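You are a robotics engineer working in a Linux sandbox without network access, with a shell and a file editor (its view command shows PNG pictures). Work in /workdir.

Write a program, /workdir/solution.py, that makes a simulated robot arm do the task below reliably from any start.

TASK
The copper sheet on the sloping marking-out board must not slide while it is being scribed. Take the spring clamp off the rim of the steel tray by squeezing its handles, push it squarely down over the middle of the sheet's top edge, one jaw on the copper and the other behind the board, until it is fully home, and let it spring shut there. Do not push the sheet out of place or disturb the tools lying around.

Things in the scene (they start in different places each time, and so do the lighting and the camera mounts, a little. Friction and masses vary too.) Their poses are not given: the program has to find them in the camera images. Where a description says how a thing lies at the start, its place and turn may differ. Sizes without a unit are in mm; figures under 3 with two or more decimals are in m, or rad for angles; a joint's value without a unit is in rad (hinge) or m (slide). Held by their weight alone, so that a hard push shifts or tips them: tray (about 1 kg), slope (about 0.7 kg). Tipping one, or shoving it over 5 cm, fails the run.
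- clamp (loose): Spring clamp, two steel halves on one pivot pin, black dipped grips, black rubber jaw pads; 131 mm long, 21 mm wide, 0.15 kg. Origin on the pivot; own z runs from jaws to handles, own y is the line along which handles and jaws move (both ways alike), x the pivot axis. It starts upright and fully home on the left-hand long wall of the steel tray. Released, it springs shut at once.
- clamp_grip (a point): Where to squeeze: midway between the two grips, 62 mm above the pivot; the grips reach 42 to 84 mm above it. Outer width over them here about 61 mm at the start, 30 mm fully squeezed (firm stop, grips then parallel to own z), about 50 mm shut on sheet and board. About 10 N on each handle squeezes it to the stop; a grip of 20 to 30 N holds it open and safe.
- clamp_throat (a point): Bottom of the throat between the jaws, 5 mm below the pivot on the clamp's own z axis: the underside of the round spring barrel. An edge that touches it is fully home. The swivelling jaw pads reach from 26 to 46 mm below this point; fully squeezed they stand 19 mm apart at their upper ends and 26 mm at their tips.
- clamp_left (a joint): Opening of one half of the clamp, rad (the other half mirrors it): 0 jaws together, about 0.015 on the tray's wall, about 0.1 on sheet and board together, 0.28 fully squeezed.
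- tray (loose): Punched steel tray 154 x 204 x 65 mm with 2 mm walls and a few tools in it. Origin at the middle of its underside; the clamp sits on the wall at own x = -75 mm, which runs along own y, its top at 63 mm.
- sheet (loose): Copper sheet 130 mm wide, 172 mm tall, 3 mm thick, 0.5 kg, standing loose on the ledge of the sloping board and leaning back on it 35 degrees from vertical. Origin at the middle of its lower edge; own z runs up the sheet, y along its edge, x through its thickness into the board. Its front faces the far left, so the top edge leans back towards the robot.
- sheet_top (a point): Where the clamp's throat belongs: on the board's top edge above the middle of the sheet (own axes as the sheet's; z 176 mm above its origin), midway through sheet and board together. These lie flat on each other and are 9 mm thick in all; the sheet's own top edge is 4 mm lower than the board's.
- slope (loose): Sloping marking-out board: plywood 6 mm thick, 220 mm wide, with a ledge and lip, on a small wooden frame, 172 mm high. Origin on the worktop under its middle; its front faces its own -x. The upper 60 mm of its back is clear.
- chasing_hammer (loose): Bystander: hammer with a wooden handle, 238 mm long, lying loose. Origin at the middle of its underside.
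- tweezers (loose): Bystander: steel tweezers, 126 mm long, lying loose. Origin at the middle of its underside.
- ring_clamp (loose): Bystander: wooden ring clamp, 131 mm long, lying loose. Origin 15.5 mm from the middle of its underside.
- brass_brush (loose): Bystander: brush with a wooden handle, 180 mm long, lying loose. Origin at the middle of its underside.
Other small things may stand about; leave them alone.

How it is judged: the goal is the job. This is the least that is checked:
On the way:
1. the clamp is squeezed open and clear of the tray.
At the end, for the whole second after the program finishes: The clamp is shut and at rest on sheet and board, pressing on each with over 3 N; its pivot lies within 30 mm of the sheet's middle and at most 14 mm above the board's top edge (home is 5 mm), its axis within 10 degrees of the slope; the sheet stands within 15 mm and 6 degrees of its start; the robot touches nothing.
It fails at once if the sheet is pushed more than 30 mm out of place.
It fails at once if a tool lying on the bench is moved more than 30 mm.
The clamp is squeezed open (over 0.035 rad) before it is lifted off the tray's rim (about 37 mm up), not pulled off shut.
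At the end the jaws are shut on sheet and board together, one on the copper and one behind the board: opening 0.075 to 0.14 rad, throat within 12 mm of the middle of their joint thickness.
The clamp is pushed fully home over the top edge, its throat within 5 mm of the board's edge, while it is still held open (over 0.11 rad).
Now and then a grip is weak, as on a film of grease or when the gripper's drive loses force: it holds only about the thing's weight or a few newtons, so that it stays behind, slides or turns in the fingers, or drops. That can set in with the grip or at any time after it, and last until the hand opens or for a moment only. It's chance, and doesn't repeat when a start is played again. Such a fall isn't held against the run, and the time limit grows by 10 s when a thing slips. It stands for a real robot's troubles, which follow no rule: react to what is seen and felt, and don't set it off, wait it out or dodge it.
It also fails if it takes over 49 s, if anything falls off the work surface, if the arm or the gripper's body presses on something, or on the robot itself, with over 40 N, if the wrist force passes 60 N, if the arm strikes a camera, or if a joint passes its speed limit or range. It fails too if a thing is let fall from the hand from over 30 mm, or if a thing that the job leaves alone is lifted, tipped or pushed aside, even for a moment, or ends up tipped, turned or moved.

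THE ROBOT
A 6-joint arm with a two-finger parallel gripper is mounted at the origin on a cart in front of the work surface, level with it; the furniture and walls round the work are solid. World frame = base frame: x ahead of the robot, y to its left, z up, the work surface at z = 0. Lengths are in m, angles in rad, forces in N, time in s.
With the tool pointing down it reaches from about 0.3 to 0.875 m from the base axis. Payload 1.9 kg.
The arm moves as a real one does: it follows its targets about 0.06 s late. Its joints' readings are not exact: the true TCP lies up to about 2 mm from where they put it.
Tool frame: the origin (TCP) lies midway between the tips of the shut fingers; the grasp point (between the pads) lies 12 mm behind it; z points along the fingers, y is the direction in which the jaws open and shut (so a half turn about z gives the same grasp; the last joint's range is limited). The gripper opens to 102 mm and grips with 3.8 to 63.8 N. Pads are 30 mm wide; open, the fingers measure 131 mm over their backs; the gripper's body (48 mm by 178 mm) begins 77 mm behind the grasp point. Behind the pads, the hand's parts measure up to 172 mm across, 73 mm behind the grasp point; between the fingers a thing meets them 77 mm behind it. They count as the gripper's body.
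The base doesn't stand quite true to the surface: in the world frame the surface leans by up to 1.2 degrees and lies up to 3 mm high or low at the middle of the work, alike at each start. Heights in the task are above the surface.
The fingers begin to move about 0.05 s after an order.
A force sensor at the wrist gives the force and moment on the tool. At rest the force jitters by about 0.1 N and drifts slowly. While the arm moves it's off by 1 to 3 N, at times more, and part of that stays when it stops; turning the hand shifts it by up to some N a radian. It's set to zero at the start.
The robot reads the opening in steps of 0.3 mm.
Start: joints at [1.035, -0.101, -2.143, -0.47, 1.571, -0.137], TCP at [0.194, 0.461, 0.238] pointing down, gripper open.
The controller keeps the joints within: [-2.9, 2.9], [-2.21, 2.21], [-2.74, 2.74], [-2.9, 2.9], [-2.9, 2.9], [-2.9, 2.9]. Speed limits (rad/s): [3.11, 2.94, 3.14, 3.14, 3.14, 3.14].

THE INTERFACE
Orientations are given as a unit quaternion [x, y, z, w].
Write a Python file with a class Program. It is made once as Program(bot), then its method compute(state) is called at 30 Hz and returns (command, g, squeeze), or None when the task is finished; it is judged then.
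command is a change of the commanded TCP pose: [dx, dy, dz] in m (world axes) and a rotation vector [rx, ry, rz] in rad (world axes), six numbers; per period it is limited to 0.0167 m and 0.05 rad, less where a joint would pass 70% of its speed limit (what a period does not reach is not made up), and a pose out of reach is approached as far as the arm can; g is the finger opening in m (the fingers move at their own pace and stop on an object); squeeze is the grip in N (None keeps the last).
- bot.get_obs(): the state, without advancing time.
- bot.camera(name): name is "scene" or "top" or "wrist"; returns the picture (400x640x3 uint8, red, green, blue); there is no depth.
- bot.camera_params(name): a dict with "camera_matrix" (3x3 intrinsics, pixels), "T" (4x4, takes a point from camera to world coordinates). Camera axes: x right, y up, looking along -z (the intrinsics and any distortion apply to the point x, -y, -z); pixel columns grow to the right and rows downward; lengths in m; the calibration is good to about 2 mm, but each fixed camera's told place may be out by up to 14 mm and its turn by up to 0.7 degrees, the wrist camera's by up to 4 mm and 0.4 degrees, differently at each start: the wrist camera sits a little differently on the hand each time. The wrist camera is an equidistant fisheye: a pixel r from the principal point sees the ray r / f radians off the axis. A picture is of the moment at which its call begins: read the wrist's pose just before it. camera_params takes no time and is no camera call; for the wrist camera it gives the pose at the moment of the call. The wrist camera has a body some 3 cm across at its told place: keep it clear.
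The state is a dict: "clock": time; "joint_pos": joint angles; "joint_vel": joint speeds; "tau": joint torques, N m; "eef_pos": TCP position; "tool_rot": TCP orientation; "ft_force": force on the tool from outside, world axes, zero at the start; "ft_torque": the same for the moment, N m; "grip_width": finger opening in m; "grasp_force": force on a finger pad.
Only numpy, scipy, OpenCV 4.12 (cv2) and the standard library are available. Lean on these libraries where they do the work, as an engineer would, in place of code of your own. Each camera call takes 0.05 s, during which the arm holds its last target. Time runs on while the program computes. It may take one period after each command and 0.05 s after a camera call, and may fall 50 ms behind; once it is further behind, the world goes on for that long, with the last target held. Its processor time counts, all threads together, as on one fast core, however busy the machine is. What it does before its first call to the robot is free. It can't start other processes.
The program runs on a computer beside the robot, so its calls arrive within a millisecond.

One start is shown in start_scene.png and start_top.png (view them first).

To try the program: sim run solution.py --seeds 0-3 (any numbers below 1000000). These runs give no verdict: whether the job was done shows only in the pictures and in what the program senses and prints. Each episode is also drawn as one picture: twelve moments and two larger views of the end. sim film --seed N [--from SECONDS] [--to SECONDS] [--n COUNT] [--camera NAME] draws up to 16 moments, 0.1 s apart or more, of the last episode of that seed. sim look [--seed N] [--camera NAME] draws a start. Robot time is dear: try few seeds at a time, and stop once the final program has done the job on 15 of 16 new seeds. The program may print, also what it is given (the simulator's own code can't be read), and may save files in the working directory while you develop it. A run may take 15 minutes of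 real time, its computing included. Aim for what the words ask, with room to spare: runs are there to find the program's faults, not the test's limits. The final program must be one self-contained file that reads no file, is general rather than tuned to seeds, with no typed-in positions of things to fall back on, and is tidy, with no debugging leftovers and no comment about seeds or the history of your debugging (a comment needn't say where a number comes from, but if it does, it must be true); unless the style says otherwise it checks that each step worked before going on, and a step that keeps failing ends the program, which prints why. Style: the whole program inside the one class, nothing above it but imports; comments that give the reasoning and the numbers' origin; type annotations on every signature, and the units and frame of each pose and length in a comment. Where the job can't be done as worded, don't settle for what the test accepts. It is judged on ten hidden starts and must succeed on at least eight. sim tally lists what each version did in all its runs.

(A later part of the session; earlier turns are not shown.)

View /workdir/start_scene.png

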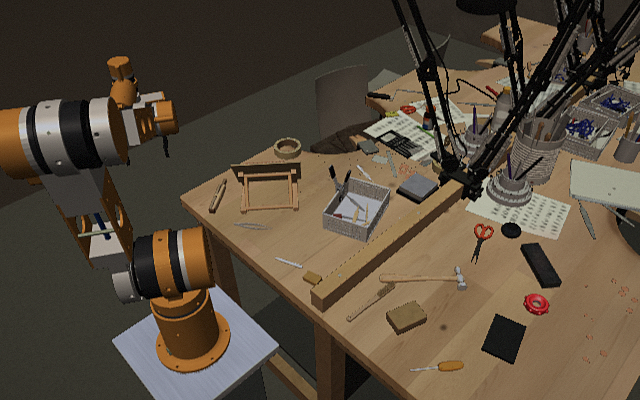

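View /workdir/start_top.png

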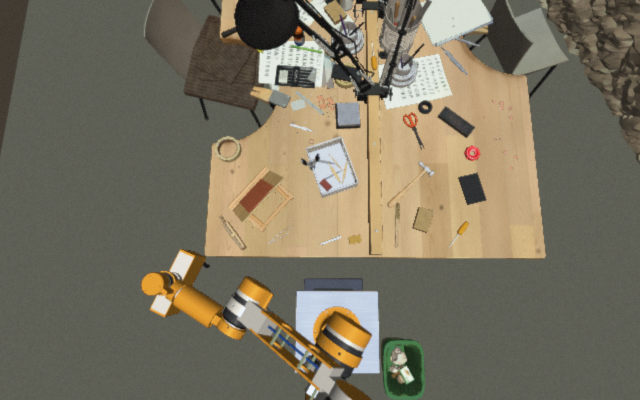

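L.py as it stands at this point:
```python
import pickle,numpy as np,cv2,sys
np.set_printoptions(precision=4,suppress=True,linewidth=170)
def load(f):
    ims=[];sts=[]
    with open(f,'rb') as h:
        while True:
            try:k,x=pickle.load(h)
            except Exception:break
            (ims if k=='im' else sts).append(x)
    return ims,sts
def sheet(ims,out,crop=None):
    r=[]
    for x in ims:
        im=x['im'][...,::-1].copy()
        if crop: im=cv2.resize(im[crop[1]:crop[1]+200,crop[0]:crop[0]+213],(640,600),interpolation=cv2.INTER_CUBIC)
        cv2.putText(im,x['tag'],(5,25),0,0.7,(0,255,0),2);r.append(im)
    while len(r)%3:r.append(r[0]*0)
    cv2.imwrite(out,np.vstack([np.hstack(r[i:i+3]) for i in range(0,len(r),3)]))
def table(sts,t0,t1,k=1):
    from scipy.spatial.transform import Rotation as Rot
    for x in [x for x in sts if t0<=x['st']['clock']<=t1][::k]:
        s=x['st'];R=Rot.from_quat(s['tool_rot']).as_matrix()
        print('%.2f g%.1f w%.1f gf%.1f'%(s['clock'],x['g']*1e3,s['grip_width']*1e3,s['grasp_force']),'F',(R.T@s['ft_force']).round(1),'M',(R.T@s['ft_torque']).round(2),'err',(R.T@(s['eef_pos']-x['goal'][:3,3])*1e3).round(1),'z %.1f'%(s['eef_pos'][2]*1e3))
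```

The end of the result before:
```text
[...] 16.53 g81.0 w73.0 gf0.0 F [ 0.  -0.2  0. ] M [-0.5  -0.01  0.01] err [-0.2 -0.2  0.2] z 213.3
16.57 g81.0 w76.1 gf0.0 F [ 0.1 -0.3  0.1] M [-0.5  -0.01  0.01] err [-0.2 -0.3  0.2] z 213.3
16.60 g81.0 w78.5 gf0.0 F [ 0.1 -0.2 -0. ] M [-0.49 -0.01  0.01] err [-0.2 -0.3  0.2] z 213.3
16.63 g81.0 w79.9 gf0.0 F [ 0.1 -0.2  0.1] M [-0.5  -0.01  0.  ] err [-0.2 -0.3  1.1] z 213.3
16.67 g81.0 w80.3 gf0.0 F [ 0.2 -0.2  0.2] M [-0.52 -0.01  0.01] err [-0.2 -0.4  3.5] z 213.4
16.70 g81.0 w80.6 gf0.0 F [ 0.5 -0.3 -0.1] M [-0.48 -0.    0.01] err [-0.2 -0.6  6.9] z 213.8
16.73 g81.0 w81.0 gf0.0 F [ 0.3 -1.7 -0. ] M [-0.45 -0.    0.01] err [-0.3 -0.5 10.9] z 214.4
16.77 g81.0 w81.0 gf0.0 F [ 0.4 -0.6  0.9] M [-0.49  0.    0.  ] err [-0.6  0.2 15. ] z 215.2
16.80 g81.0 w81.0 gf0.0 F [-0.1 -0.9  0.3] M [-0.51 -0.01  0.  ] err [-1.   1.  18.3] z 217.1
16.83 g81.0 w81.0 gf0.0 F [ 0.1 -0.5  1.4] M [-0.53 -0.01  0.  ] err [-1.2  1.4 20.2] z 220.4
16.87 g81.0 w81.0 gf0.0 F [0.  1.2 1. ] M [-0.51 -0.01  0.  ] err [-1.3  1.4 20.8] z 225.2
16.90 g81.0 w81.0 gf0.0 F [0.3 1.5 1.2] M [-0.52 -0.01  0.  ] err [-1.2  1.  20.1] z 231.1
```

```bash
cd /workdir && cat t11.py | head -50; cat > t17.py <<'E'
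from L import *
rows=[]
for f in ['d/r_22212435.pkl','d/r_22234388.pkl']:
    i,s=load(f);r=[]
    for x in i[-2:]:
        im=x['im'][...,::-1]
        r.append(cv2.resize(im[140:300,260:420],(640,640),interpolation=cv2.INTER_CUBIC))
    rows.append(np.hstack(r))
cv2.imwrite('m.png',np.vstack(rows))
E
python3 t17.py
```

View /workdir/m.png

```text
from L import *
import glob,time
from solution import Program
from vis import tool
fs=sorted(glob.glob('d/r_*'))
class B:
    def camera_params(s,n): return dict(camera_matrix=s.x['K'],T=s.x['T'])
    def camera(s,n): return s.x['im']
def drive(g):
    try:
        while True: next(g)
    except StopIteration as e: return e.value
class Off(Program):
    def look_from(s,pose,speed=0):
        s.bot.x=s.q.pop(0);s.goal=s.sent=tool(s.bot.x);s.state=s.bot.x['st'];s.asked=pose
        return (yield from super().look_from(s.goal))
    def move(s,goal,**k):
        s.goal=goal;return True;yield
    def fit(s,*a,**k):
        r=super().fit(*a,**k);s.shares.append(round(float(r[1]),2));return r
    def choose(s,routes,pen,op,*a):
        c,r=super().choose(routes,pen,op,*a)
        if s.verb and r is not None:
            j,w=s.joints(r);k=[i for i,x in enumerate(routes) if np.allclose(x,r)][0];print('   choose',len(routes),'cost %.2f'%c,'pen',pen[k],'room',s.clearance(r,w,op).round(3),'q3',j[:,2].min().round(2),'q6',j[:,5].round(1))
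        return c,r
    def resting_places(s):
        s.verb=0;t=time.time();r=super().resting_places();s.verb=1;print('   rest',len(r),r[0][:3,3],r[0][:3,2],round(time.time()-t,2));return r
def setup(f,verb=0):
    i,s=load(f);b=B();P=Off(b);P.shares=[];P.verb=verb;b.x=i[0];P.state=i[0]['st'];P.survey();P.q=i[1:6];drive(P.measure_sheet());C=drive(P.find_on_rim());P.verb=1
    return P,C,i
if __name__=='__main__':
  for n,f in enumerate(fs[:11]):
    P,C,i=setup(f);print(f,P.shares,P.spots.round(2).tolist());t=time.time();P.plan_transfer(C);print('   t',time.time()-t)
    if n<7:
        P.q=i[-2:];P.is_home(drive(P.find_on_board()));print(P.shares[4:])
    elif n<10:
        P.q=i[-2:];P.last_known=i[-2]['st']['eef_pos']+[.04,0,0];t=time.time()
        try:
            P.q=[i[-2],i[-1],i[-1]];P.verb=0;C=drive(P.find_anywhere());print(C[:3,3],C[2,:3],P.shares[4:],time.time()-t,P.is_in_frame(C));P.verb=1
            P.state['grip_width']=.06;drive(P.move_into_the_clear(C))
        except Exception as e: print(repr(e),P.shares)
    else:
        P.state['grip_width']=.07;drive(P.lay_down_hanging())
```

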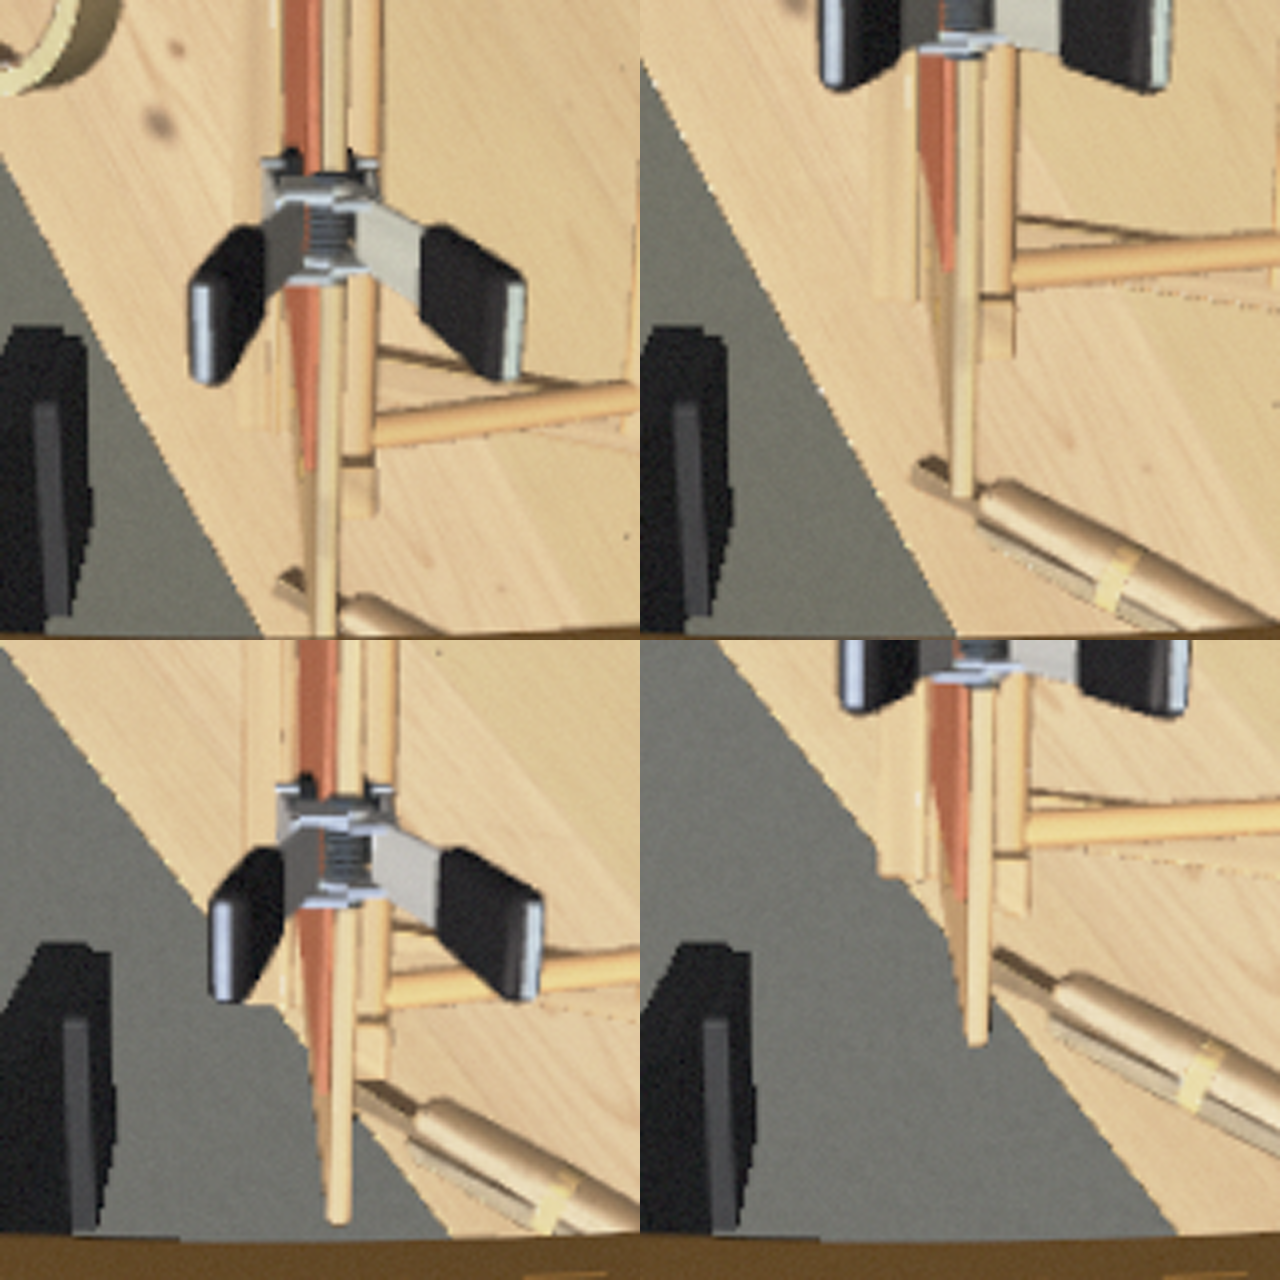

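```bash
cd /workdir && cat > t18.py <<'E'
from t11 import *
rows=[]
for f in ['d/r_22212435.pkl','d/r_22234388.pkl']:
    P,C,i=setup(f);P.verb=0;P.q=i[-2:]
    fw=P.fit_whole;V=[]
    def fw2(v,a,g,sp):
        V.extend(v);print('guess',(np.linalg.inv(P.sheet)@g)[:3,3]);return fw(v,a,g,sp)
    P.fit_whole=fw2
    C=drive(P.find_on_board());P.is_home(C);print(P.shares)
    r=[]
    for v,x in zip(V,i[-2:]):
        seen=np.linalg.inv(v.camera@P.mount)@C
        pts,n=P.outline(v,seen,P.grips(.1)+P.jaws(.1));px=P.project(v,seen,pts)
        c=np.rint(px.mean(0)).astype(int)-55
        ch=v.dark+v.grey;ch=np.uint8(np.clip((ch+6)*80,0,255))
        for im in (x['im'][...,::-1],cv2.cvtColor(ch,cv2.COLOR_GRAY2BGR)):
            im=cv2.resize(im[c[1]:c[1]+110,c[0]:c[0]+110],(440,440),interpolation=cv2.INTER_CUBIC)
            for p in px: cv2.circle(im,tuple(np.rint((p-c+.5)*4-.5).astype(int)),1,(0,255,0),-1)
            r.append(im)
    rows.append(np.hstack(r))
a=cv2.imread('pics/part_8_101.png')
rows.append(np.hstack([cv2.resize(a[165:220,o+262:o+372],(880,440),interpolation=cv2.INTER_CUBIC) for o in (0,600)]))
cv2.imwrite('m.png',np.vstack(rows))
E
python3 t18.py
```

View /workdir/m.png

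```text
guess [ 0.     0.    -0.001]
At 17.5 s the clamp is -1.9 mm off the edge, 0.1 mm from the middle, 0.4 mm across and 0.7 degrees askew
[1.0, 1.0, 1.0, 1.0, 0.87, 0.85]
guess [ 0.     0.    -0.001]
At 18.2 s the clamp is 4.9 mm off the edge, 2.9 mm from the middle, -3.8 mm across and 4.3 degrees askew
[1.0, 1.0, 1.0, 1.0, 0.87, 0.83]
```

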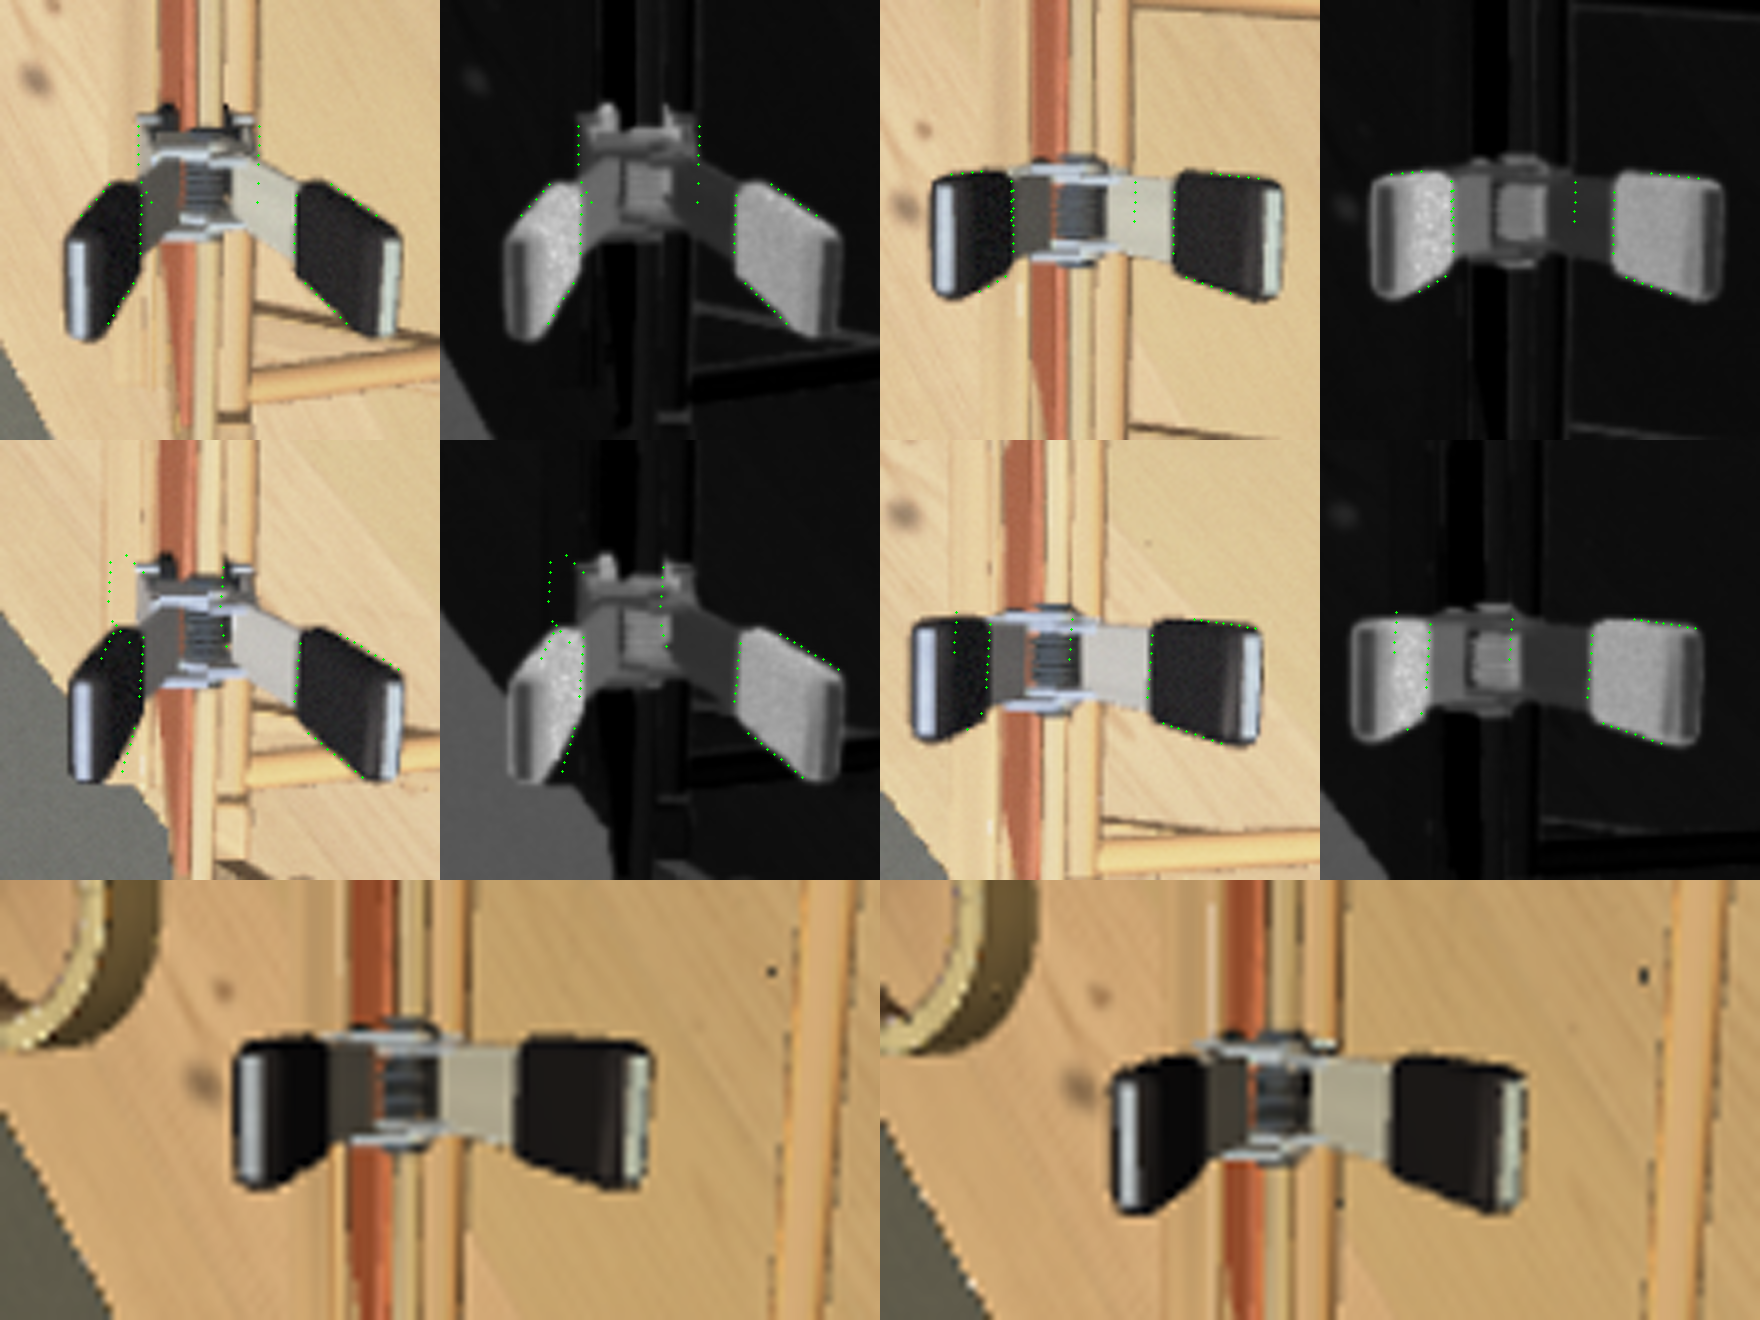

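```bash
cd /workdir && cat > t19.py <<'E'
from t11 import *
import pickle
cases=[]
for f in fs:
    try:
        P,C,i=setup(f)
    except Exception as e:
        print(f,'skip',repr(e)[:50]);continue
    for k in range(6,len(i)-1):
        a,b=[np.linalg.inv(P.sheet)@tool(x) for x in i[k:k+2]]
        if abs(np.linalg.norm(a[:3,3]-b[:3,3])-.05)<.004 and a[2,2]<-.9 and abs(np.linalg.norm(a[:3,3])-.13)<.025:
            P.q=i[k:k+2];V=[drive(P.look_from(None)) for _ in range(2)]
            sh,share=P.fit(V,"red",P.copper(),P.sheet,[0.002]*3+[0.005]*3,(6,3))
            S=sh if share>.4 and np.linalg.norm((sh-P.sheet)[:3,3])>.003 else P.sheet
            cases.append(dict(f=f,k=k,V=[tuple(v) for v in V],sheet=S,mount=P.mount,im=[x['im'] for x in i[k:k+2]],sh=sh))
            print(f,k,len(i),(np.linalg.inv(P.sheet)@sh)[:3,3])
pickle.dump(cases,open('cases.pkl','wb'))
E
python3 t19.py
```

```text
d/r_21965208.pkl skip IndexError('pop from empty list')
d/r_21967145.pkl 6 8 [-0.0009 -0.0011 -0.0002]
d/r_22043163.pkl 6 10 [-0.0002  0.0002 -0.0001]
d/r_22043163.pkl 8 10 [-0.0011  0.0005 -0.0005]
d/r_22048957.pkl 15 17 [-0.0007  0.0007  0.0008]
d/r_22127635.pkl 9 11 [-0.0009  0.0003  0.0007]
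d/r_22212435.pkl 6 8 [-0.0007  0.0005  0.0001]
d/r_22234388.pkl 6 8 [-0.001  -0.      0.0011]
```

```bash
cd /workdir && sed -i 's/if abs(np.linalg.norm(a\[:3,3\]-b\[:3,3\])-.05)<.004 and a\[2,2\]<-.9 and abs(np.linalg.norm(a\[:3,3\])-.13)<.025:/if (f in fs[:7] and k==len(i)-2) or (a[2,2]<-.9 and b[2,2]<-.9 and np.linalg.norm(a[:3,3])<.2 and np.linalg.norm(b[:3,3])<.2):/' t19.py && python3 t19.py && cat > t20.py <<'E'
from t11 import *
import pickle
cases=pickle.load(open('cases.pkl','rb'))
P=Program(None)
def blend(V): return [v._replace(dark=v.dark+v.grey) for v in V]
def about(V,boxes,guess,sp,reach,z=-0.041):
    o=P.offset(z=z);bx=[P.apply(np.linalg.inv(o),b) for b in boxes]
    c,s=P.fit(blend(V),'dark',bx,guess@o,sp,reach);return c@np.linalg.inv(o),s
G,J=P.grips(.1),P.jaws(.1)
# grips with their tips: swap the ends
Gt=G+[g.reshape(4,2,3)[:,::-1].reshape(8,3) for g in G]
variants={
 'now':lambda V,g:P.fit_whole(V,.1,g,(0.02,0.002,0.02,0.03,0.2,0.03)),
 'pads GJ':lambda V,g:about(V,G+J,g,(0.02,0.0003,0.02,0.05,0.2,0.03),(8,5,3,2)),
 'pads G':lambda V,g:about(V,G,g,(0.02,0.0005,0.02,0.05,0.2,0.03),(8,5,3,2)),
 'G then GJ':lambda V,g:about(V,G+J,about(V,G,g,(0.02,0.0005,0.02,0.05,0.2,0.03),(8,5,3))[0],(0.02,0.0005,0.02,0.05,0.2,0.03),(3,2)),
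}
if __name__=='__main__':
  rng=np.random.default_rng(0)
  for c in cases:
    P.sheet,P.mount=c['sheet'],c['mount'];V=[P.View(*v) for v in c['V']]
    home=P.sheet@P.offset(z=.005,rz=np.pi/2)
    g=P.search(V[1],G,home,(0.04,0.002,0.006));print(c['f'],c['k'],(np.linalg.inv(P.sheet)@g)[:3,3])
    for n,v in variants.items():
        R=[]
        for t in range(6):
            gg=g@P.offset(*(rng.uniform(-1,1,3)*[.002,.002,.006]*(t>0)+[0,0,.003*(t>0)]))
            C,s=v(V,gg);l=np.linalg.inv(P.sheet)@C
            R.append([l[2,3]*1e3-5,l[1,3]*1e3,l[0,3]*1e3,np.degrees(l[0,2]),np.degrees(l[1,2]),s])
        R=np.array(R);print('   %-10s'%n,R[0].round(1),' range',np.ptp(R,axis=0).round(1))
E
python3 t20.py
```

```text
d/r_21798540.pkl 9 13 [ 0.0005 -0.     -0.0014]
d/r_21798540.pkl 10 13 [-0.0004  0.0004 -0.0004]
d/r_21798540.pkl 11 13 [-0.0002 -0.0001 -0.0017]
d/r_21805845.pkl 9 13 [-0.0002 -0.0003  0.0007]
d/r_21805845.pkl 10 13 [ 0.0003 -0.0002 -0.0007]
d/r_21805845.pkl 11 13 [ 0.0002 -0.0001 -0.0007]
d/r_21811125.pkl 9 13 [-0.0001 -0.0003  0.    ]
d/r_21811125.pkl 10 13 [ 0.0001 -0.0004 -0.0009]
d/r_21811125.pkl 11 13 [ 0.0004 -0.0003 -0.0025]
d/r_21816173.pkl 9 13 [-0.      0.0004 -0.0008]
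d/r_21816173.pkl 10 13 [-0.0005  0.0005 -0.0016]
d/r_21816173.pkl 11 13 [-0.0006  0.0006 -0.0019]
d/r_21821004.pkl 9 13 [-0.0002  0.0007 -0.0003]
d/r_21821004.pkl 10 13 [-0.0003  0.0001 -0.0004]
d/r_21821004.pkl 11 13 [-0.0004  0.0002 -0.0008]
d/r_21825908.pkl 9 13 [-0.0001  0.0001 -0.0021]
d/r_21825908.pkl 10 13 [-0.001   0.0003 -0.0003]
d/r_21825908.pkl 11 13 [-0.0009  0.0003 -0.0011]
d/r_21830886.pkl 9 13 [ 0.      0.0002 -0.0006]
d/r_21830886.pkl 10 13 [-0.0006  0.0002  0.0006]
d/r_21830886.pkl 11 13 [-0.0009  0.0004  0.0015]
d/r_21862060.pkl 9 13 [-0.003   0.0013  0.0102]
d/r_21866355.pkl 9 13 [-0.0037 -0.0129  0.0003]
d/r_21965208.pkl skip IndexError('pop from empty list')
d/r_21967145.pkl 6 8 [-0.0009 -0.0011 -0.0002]
d/r_22043163.pkl 6 10 [-0.0002  0.0002 -0.0001]
d/r_22043163.pkl 7 10 [-0.0006 -0.0005 -0.0018]
d/r_22043163.pkl 8 10 [-0.0011  0.0005 -0.0005]
d/r_22048957.pkl 15 17 [-0.0007  0.0007  0.0008]
d/r_22127635.pkl 9 11 [-0.0009  0.0003  0.0007]
d/r_22212435.pkl 6 8 [-0.0007  0.0005  0.0001]
d/r_22234388.pkl 6 8 [-0.001  -0.      0.0011]
d/r_21798540.pkl 9 [-0.     0.004  0.011]
   now        [23.   8.5 -2.3  1.2 -2.2  0.4]  range [14.2  5.7  2.5  3.2  2.8  0.1]
   pads GJ    [18.9  6.5 -0.9 -0.2 -1.3  0.3]  range [14.2  1.6  1.3  1.8  1.   0.1]
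   pads G     [22.4  7.7 -1.4 -0.1 -1.7  0.3]  range [11.1  4.7  2.1  1.4  4.1  0.1]
   G then GJ  [31.8  8.7 -2.1 -0.6 -1.4  0.3]  range [10.5  1.5  1.1  0.7  1.1  0.1]
d/r_21798540.pkl 10 [-0.     0.002  0.009]
   now        [-0.4  1.8 -0.  -0.2 -0.3  0.6]  range [1.3 1.1 0.2 0.2 0.8 0. ]
   pads GJ    [-0.6  1.4  0.1 -0.3  0.1  0.5]  range [1.8 1.5 0.4 0.4 1.  0. ]
   pads G     [ 0.1  1.1  0.2 -0.6  0.4  0.6]  range [0.6 0.2 0.3 0.3 0.1 0. ]
   G then GJ  [-1.6  0.7  0.3 -0.4  0.5  0.5]  range [0.1 0.1 0.  0.  0.1 0. ]
d/r_21798540.pkl 11 [-0.     0.     0.009]
   now        [-3.7 -0.4  0.8 -0.6  1.   0.9]  range [0. 0. 0. 0. 0. 0.]
   pads GJ    [-3.6 -0.3  0.8 -0.6  1.   0.9]  range [0.3 0.1 0.  0.1 0.  0. ]
   pads G     [-3.8 -0.1  1.2 -1.1  0.7  1. ]  range [0.2 0.1 0.1 0.2 0.  0. ]
   G then GJ  [-3.8 -0.4  0.9 -0.6  1.   0.9]  range [0. 0. 0. 0. 0. 0.]
d/r_21805845.pkl 9 [ 0.002 -0.016  0.011]
   now        [  7.7 -23.7   3.   -1.1  -2.7   0.5]  range [12.8  6.7  2.7  1.7 10.1  0. ]
   pads GJ    [  8.1 -22.9   2.9  -0.9  -3.4   0.5]  range [23.  18.6  5.6  1.7 20.6  0.1]
   pads G     [  9.7 -20.6   2.    0.1  -4.5   0.3]  range [ 8.6 21.8  3.3  6.  27.2  0.2]
   G then GJ  [  8.9 -28.1   2.7  -0.9   1.6   0.4]  range [ 6.1 11.4  3.5  4.5 18.4  0.1]
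d/r_21805845.pkl 10 [-0.002 -0.004  0.001]
   now        [ 3.  -1.6 -1.8 -0.8  0.6  0.6]  range [3.9 3.5 1.8 1.4 2.4 0. ]
   pads GJ    [ 4.1 -0.7 -2.1 -0.6  0.   0.5]  range [7.  5.9 2.6 1.8 4.1 0. ]
   pads G     [ 1.7 -2.5 -0.4 -2.   1.1  0.6]  range [0.2 0.2 0.1 0.1 0.2 0. ]
   G then GJ  [ 2.4 -2.4 -0.4 -2.2  1.   0.5]  range [0.2 1.  0.1 0.1 1.  0. ]
d/r_21805845.pkl 11 [-0.002 -0.004 -0.001]
   now        [-1.  -3.1 -0.1 -2.   1.1  0.9]  range [0.1 0.2 0.  0.  0.1 0. ]
   pads GJ    [-0.9 -3.  -0.1 -1.9  1.   0.9]  range [0.1 0.1 0.  0.1 0.1 0. ]
   pads G     [-0.8 -2.4  0.2 -2.4  0.4  1. ]  range [0. 0. 0. 0. 0. 0.]
   G then GJ  [-1.1 -3.1 -0.1 -2.   1.1  0.9]  range [0. 0. 0. 0. 0. 0.]
d/r_21811125.pkl 9 [ 0.002 -0.018  0.011]
   now        [  7.6 -19.3   3.   -0.3   3.4   0.5]  range [ 1.9  5.1  0.4  2.  10.6  0.1]
   pads GJ    [  7.6 -19.1   3.   -0.2   4.3   0.5]  range [16.1  9.4  3.8  0.5 14.7  0.1]
   pads G     [  9.  -36.9   1.8  -0.2  16.8   0.3]  range [24.6 26.9  3.5  3.4 24.9  0.1]
   G then GJ  [ 11.4 -39.5   2.4  -0.2  20.1   0.3]  range [ 7.1 15.7  2.9  4.5 18.   0.1]
d/r_21811125.pkl 10 [ 0.    -0.002  0.001]
   now        [ 4.8  0.9 -1.6 -0.2 -1.2  0.6]  range [2.3 2.3 0.9 0.8 1.7 0. ]
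   pads GJ    [ 3.1 -1.2 -0.7 -1.   0.4  0.6]  range [3.8 2.3 1.3 0.7 1.5 0. ]
   pads G     [ 1.7 -1.5 -0.1 -1.2  0.5  0.6]  range [4.2 1.4 1.3 0.6 0.7 0. ]
   G then GJ  [ 0.9 -1.7  0.  -1.3  0.5  0.5]  range [3.4 1.4 1.  0.2 0.9 0. ]
d/r_21811125.pkl 11 [ 0.    -0.004 -0.001]
   now        [-1.7 -2.2  0.5 -1.3  0.5  0.9]  range [0.  0.2 0.  0.  0.2 0. ]
   pads GJ    [-1.5 -1.9  0.5 -1.3  0.3  0.8]  range [0.1 0.2 0.  0.1 0.2 0. ]
   pads G     [-1.4 -1.7  0.8 -1.8  0.1  1. ]  range [0. 0. 0. 0. 0. 0.]
   G then GJ  [-1.8 -2.1  0.6 -1.4  0.4  0.8]  range [0. 0. 0. 0. 0. 0.]
d/r_21816173.pkl 9 [-0.     0.004  0.011]
   now        [28.7 11.1 -4.4  2.6 -3.6  0.3]  range [12.4  5.   2.4  1.4  1.9  0.1]
   pads GJ    [27.6 10.3 -3.8  2.  -3.   0.3]  range [31.6 10.   4.7  0.7  4.   0.1]
   pads G     [17.4  5.5 -0.5 -0.7 -0.9  0.3]  range [5.4 3.3 1.7 1.  2.  0.1]
   G then GJ  [19.6  7.9 -2.   0.9 -2.8  0.3]  range [2.9 1.8 1.1 1.2 1.2 0. ]
d/r_21816173.pkl 10 [-0.     0.     0.003]
   now        [-2.3  0.7 -0.5  0.7 -0.2  0.6]  range [0.9 0.8 0.1 0.1 0.6 0. ]
   pads GJ    [-2.5  0.4 -0.3  0.5 -0.   0.6]  range [1.  1.1 0.3 0.3 0.8 0. ]
   pads G     [-0.8 -0.4  0.  -0.4  0.9  0.6]  range [0.5 0.4 0.6 0.6 0.2 0. ]
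   G then GJ  [-2.2  0.6 -0.4  0.6 -0.1  0.6]  range [0.3 0.3 0.1 0.2 0.2 0. ]
d/r_21816173.pkl 11 [-0.    -0.002 -0.001]
   now        [-4.3 -1.   0.1  0.   0.8  0.8]  range [0.1 0.  0.  0.  0.  0. ]
   pads GJ    [-4.3 -1.   0.1  0.1  0.8  0.8]  range [0.2 0.2 0.1 0.1 0.1 0. ]
   pads G     [-3.6 -1.   0.4 -0.5  0.9  1. ]  range [0.3 0.2 0.4 0.5 0.1 0. ]
   G then GJ  [-4.2 -1.1  0.1  0.   0.9  0.8]  range [0.1 0.  0.  0.  0.  0. ]
d/r_21821004.pkl 9 [-0.002  0.002  0.003]
   now        [26.1  6.6 -3.3 -1.4 -1.6  0.4]  range [0.9 1.3 0.2 0.3 1.2 0.1]
   pads GJ    [26.1  6.8 -3.3 -1.4 -1.8  0.4]  range [3.  1.1 0.4 1.1 0.9 0.1]
   pads G     [25.2 11.5 -4.8  0.9 -6.2  0.4]  range [3.2 6.1 1.6 2.7 5.8 0. ]
   G then GJ  [25.5  8.7 -3.5 -1.  -3.3  0.4]  range [5.5 8.  0.7 1.7 7.9 0.1]
d/r_21821004.pkl 10 [-0.002 -0.002  0.001]
   now        [ 1.2 -1.1 -1.  -1.2  0.3  0.6]  range [0.4 0.5 0.2 0.2 0.3 0. ]
   pads GJ    [ 1.4 -0.9 -1.  -1.2  0.2  0.6]  range [0.3 0.4 0.1 0.1 0.3 0. ]
   pads G     [ 1.8 -1.6 -1.  -1.2  0.9  0.6]  range [0.5 0.2 0.2 0.2 0.2 0. ]
   G then GJ  [ 0.8 -1.4 -0.8 -1.3  0.5  0.5]  range [0.3 0.2 0.1 0.2 0.2 0. ]
d/r_21821004.pkl 11 [ 0.    -0.002 -0.001]
   now        [-1.3 -2.4 -0.4 -1.4  1.   0.9]  range [0.  0.1 0.  0.  0.  0. ]
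   pads GJ    [-1.3 -2.4 -0.4 -1.4  1.   0.9]  range [0.1 0.1 0.1 0.1 0.1 0. ]
   pads G     [-1.1 -1.8 -0.1 -1.8  0.4  1. ]  range [0.3 0.1 0.3 0.3 0.  0. ]
   G then GJ  [-1.3 -2.4 -0.3 -1.5  1.   0.9]  range [0.  0.2 0.  0.  0.2 0. ]
d/r_21825908.pkl 9 [0.    0.004 0.009]
   now        [22.   7.5 -2.7  1.2 -2.6  0.4]  range [8.3 3.1 1.5 3.  4.  0. ]
   pads GJ    [24.4  6.1 -1.8 -0.4 -1.2  0.4]  range [6.5 3.2 0.9 2.1 3.5 0. ]
   pads G     [23.3  7.4 -1.4 -0.6 -2.3  0.4]  range [5.7 1.9 1.1 1.9 2.4 0. ]
   G then GJ  [24.6  6.4 -1.8 -0.4 -1.5  0.4]  range [7.7 4.2 3.3 5.1 4.9 0.1]
d/r_21825908.pkl 10 [ 0.    -0.002 -0.001]
   now        [-0.8  1.4 -1.1  0.5 -0.7  0.6]  range [0.3 0.3 0.1 0.1 0.3 0. ]
   pads GJ    [-1.   1.3 -1.   0.5 -0.6  0.6]  range [0.9 1.1 0.4 0.3 0.9 0. ]
   pads G     [-0.8  0.4 -0.3 -0.4  0.2  0.6]  range [1.2 0.3 0.4 0.3 0.5 0. ]
   G then GJ  [-1.6  0.5 -0.7  0.2 -0.   0.6]  range [1.3 0.2 0.1 0.4 0.2 0.1]
d/r_21825908.pkl 11 [ 0.    -0.002 -0.001]
   now        [-3.4 -1.  -0.2 -0.1  0.9  0.8]  range [0.  0.2 0.  0.  0.2 0. ]
   pads GJ    [-3.4 -1.  -0.2 -0.1  0.9  0.8]  range [0.1 0.3 0.1 0.1 0.2 0. ]
   pads G     [-3.  -0.3  0.4 -0.8  0.2  1. ]  range [0.3 0.1 0.4 0.4 0.  0. ]
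   G then GJ  [-3.3 -1.  -0.1 -0.1  0.9  0.8]  range [0.1 0.1 0.  0.  0.  0. ]
d/r_21830886.pkl 9 [0.    0.002 0.007]
   now        [20.6  6.8 -2.8  0.4 -2.2  0.4]  range [3.5 1.3 0.5 1.2 1.2 0.1]
   pads GJ    [20.4  6.9 -2.8  0.4 -2.4  0.4]  range [4.2 3.2 0.6 1.3 2.9 0. ]
   pads G     [25.3  5.6 -1.7 -1.8 -0.8  0.4]  range [6.5 6.9 1.7 3.2 7.2 0. ]
   G then GJ  [24.   7.1 -2.5 -0.6 -2.4  0.4]  range [9.1 6.8 2.7 4.9 7.8 0.1]
d/r_21830886.pkl 10 [-0.002 -0.002  0.003]
   now        [ 0.5 -0.8 -0.6 -1.   0.5  0.5]  range [0.7 0.2 0.1 0.1 0.1 0. ]
   pads GJ    [ 0.9 -0.6 -0.7 -1.   0.5  0.5]  range [1.1 0.4 0.2 0.1 0.3 0. ]
   pads G     [ 1.7 -0.7 -0.7 -1.   0.7  0.6]  range [0.1 0.3 0.1 0.1 0.3 0. ]
   G then GJ  [ 0.8 -0.7 -0.6 -0.9  0.5  0.5]  range [0.1 0.1 0.  0.  0.1 0. ]
d/r_21830886.pkl 11 [ 0.    -0.002 -0.001]
   now        [-1.1 -1.6 -0.2 -1.1  1.   0.9]  range [0. 0. 0. 0. 0. 0.]
   pads GJ    [-1.  -1.4 -0.2 -1.1  0.8  0.9]  range [0.1 0.2 0.  0.  0.2 0. ]
   pads G     [-1.1 -1.5  0.2 -1.6  0.9  1. ]  range [0.4 0.3 0.2 0.2 0.3 0. ]
   G then GJ  [-1.2 -1.4 -0.2 -1.1  0.8  0.8]  range [0.2 0.  0.1 0.  0.  0. ]
d/r_21862060.pkl 9 [ 0.002 -0.04  -0.001]
   now        [ -4.4 -38.2   2.1   4.  -29.4   0.5]  range [61.  32.8 10.7  9.7 29.7  0.2]
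   pads GJ    [-36.3 -14.1  -7.3 -13.1  11.3   0.6]  range [20.2 40.8 15.6 23.3 70.8  0.3]
   pads G     [ -6. -40.   2.   0.   0.   0.]  range [11.5  3.   2.   0.   0.   0. ]
   G then GJ  [-11.4 -43.4   5.8   1.2 -11.1   0.5]  range [10.8 11.6  6.2  4.6  8.7  0.1]
d/r_21866355.pkl 9 [ 0.002 -0.04  -0.001]
   now        [-63.1 -77.9   4.2  -1.4 -30.    0.3]  range [75.8 54.2  5.5  6.5 29.3  0.1]
   pads GJ    [-17.7 -38.9   1.8  -0.3 -29.3   0.3]  range [26.8 28.5  6.3  7.8 12.8  0.2]
   pads G     [  3.1 -45.4   5.4   4.6   1.9   0.2]  range [30.7  6.9  5.6  5.2 12.3  0.2]
   G then GJ  [-31.7 -53.1   6.6   7.  -34.3   0.4]  range [54.3 31.8  6.9 14.3 65.9  0.2]
d/r_21967145.pkl 6 [ 0.    -0.002 -0.001]
   now        [-3.2 -1.3  0.1 -0.4  1.2  0.9]  range [0.2 0.  0.  0.  0.  0. ]
   pads GJ    [-3.2 -1.2  0.1 -0.3  1.2  0.9]  range [0.4 0.7 0.2 0.2 0.6 0. ]
   pads G     [-2.7 -0.7  0.1 -0.4  0.8  1. ]  range [0.3 0.1 0.3 0.4 0.  0. ]
   G then GJ  [-3.1 -1.3  0.1 -0.4  1.2  0.9]  range [0.  0.1 0.  0.1 0.1 0. ]
d/r_22043163.pkl 6 [0.002 0.    0.003]
   now        [26.4  0.9  0.8 -0.8 -0.3  0.9]  range [0.1 0.  0.1 0.2 0.  0. ]
   pads GJ    [26.2  0.8  0.8 -0.8 -0.3  0.8]  range [0.2 0.1 0.3 0.4 0.  0. ]
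   pads G     [26.3  0.8  1.  -1.1 -0.3  1. ]  range [0.3 0.2 0.5 0.7 0.1 0. ]
   G then GJ  [26.3  0.8  0.7 -0.7 -0.3  0.8]  range [0. 0. 0. 0. 0. 0.]
d/r_22043163.pkl 7 [-0.    -0.002 -0.001]
   now        [-2.5  0.4  0.8 -0.8 -0.6  0.8]  range [4.9 2.  3.9 4.7 1.7 0.1]
   pads GJ    [-2.5  0.4  0.3 -0.1 -0.5  0.7]  range [0.8 0.5 0.7 0.9 0.6 0.1]
   pads G     [-2.1  0.1  0.9 -0.9 -0.2  0.9]  range [0.1 0.  0.1 0.1 0.  0. ]
   G then GJ  [-2.5  0.7  0.9 -0.9 -0.8  0.7]  range [0.3 0.3 0.4 0.5 0.3 0. ]
d/r_22043163.pkl 8 [-0.     0.    -0.001]
   now        [-1.   0.5  0.2 -0.4 -0.2  0.9]  range [0.7 1.2 0.7 0.8 1.  0.1]
   pads GJ    [-0.9  0.5  0.1 -0.2 -0.2  0.9]  range [0.2 0.4 0.3 0.4 0.3 0.1]
   pads G     [-1.   0.5  0.1 -0.3 -0.2  1. ]  range [0.3 0.1 0.5 0.6 0.  0. ]
   G then GJ  [-1.   0.5  0.2 -0.3 -0.2  0.9]  range [0.1 0.  0.1 0.2 0.  0. ]
d/r_22048957.pkl 15 [-0.     0.     0.001]
   now        [-2.   0.5  0.4 -0.8 -0.1  0.9]  range [0. 0. 0. 0. 0. 0.]
   pads GJ    [-1.9  0.5  0.3 -0.7 -0.2  0.9]  range [0.2 0.1 0.2 0.2 0.1 0. ]
   pads G     [-1.9  0.5  0.3 -0.7 -0.1  1. ]  range [0.2 0.  0.3 0.3 0.  0. ]
   G then GJ  [-1.9  0.5  0.4 -0.7 -0.1  0.9]  range [0.  0.1 0.  0.1 0.  0. ]
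d/r_22127635.pkl 9 [ 0.    -0.006 -0.001]
   now        [-4.1 -1.6 -0.1 -0.3 -4.6  0.9]  range [0.2 0.1 0.1 0.1 0.1 0. ]
   pads GJ    [-3.8 -1.6 -0.1 -0.3 -4.5  0.9]  range [0.2 0.1 0.1 0.1 0.1 0. ]
   pads G     [-3.6 -1.2 -0.2 -0.2 -4.8  1. ]  range [0.5 0.1 0.7 0.8 0.  0. ]
   G then GJ  [-3.9 -1.6 -0.1 -0.3 -4.5  0.9]  range [0.1 0.1 0.  0.  0.1 0. ]
d/r_22212435.pkl 6 [ 0.     0.    -0.001]
   now        [-1.9  0.1  0.4 -0.7  0.   0.9]  range [0.4 0.4 0.4 0.5 0.3 0. ]
   pads GJ    [-1.8  0.1  0.3 -0.6  0.   0.9]  range [5.  1.8 3.8 4.7 0.9 0.1]
   pads G     [-1.5  0.2  0.  -0.2 -0.   1. ]  range [0.4 0.1 0.3 0.4 0.  0. ]
   G then GJ  [-1.9  0.1  0.4 -0.6 -0.   0.9]  range [0.1 0.  0.1 0.1 0.  0. ]
d/r_22234388.pkl 6 [ 0.     0.    -0.001]
   now        [ 4.9  2.9 -3.8  4.  -1.5  0.8]  range [0.3 0.2 0.1 0.1 0.2 0. ]
   pads GJ    [ 4.4  2.7 -3.6  3.8 -1.5  0.8]  range [5.9 2.4 4.  4.8 1.4 0.1]
   pads G     [-1.3  0.5  0.1 -0.6 -0.2  1. ]  range [0.3 0.1 0.3 0.4 0.  0. ]
   G then GJ  [-1.4  0.5  0.2 -0.8 -0.2  0.9]  range [0.1 0.1 0.1 0.1 0.  0. ]
/workdir/solution.py:659: RuntimeWarning: Mean of empty slice.
  return guess @ self.offset(*shifts[np.clip(contrast, -0.5, 0.5).mean(1).argmax()])
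numpy/_core/_methods.py:136: RuntimeWarning: invalid value encountered in divide
  ret = um.true_divide(
```

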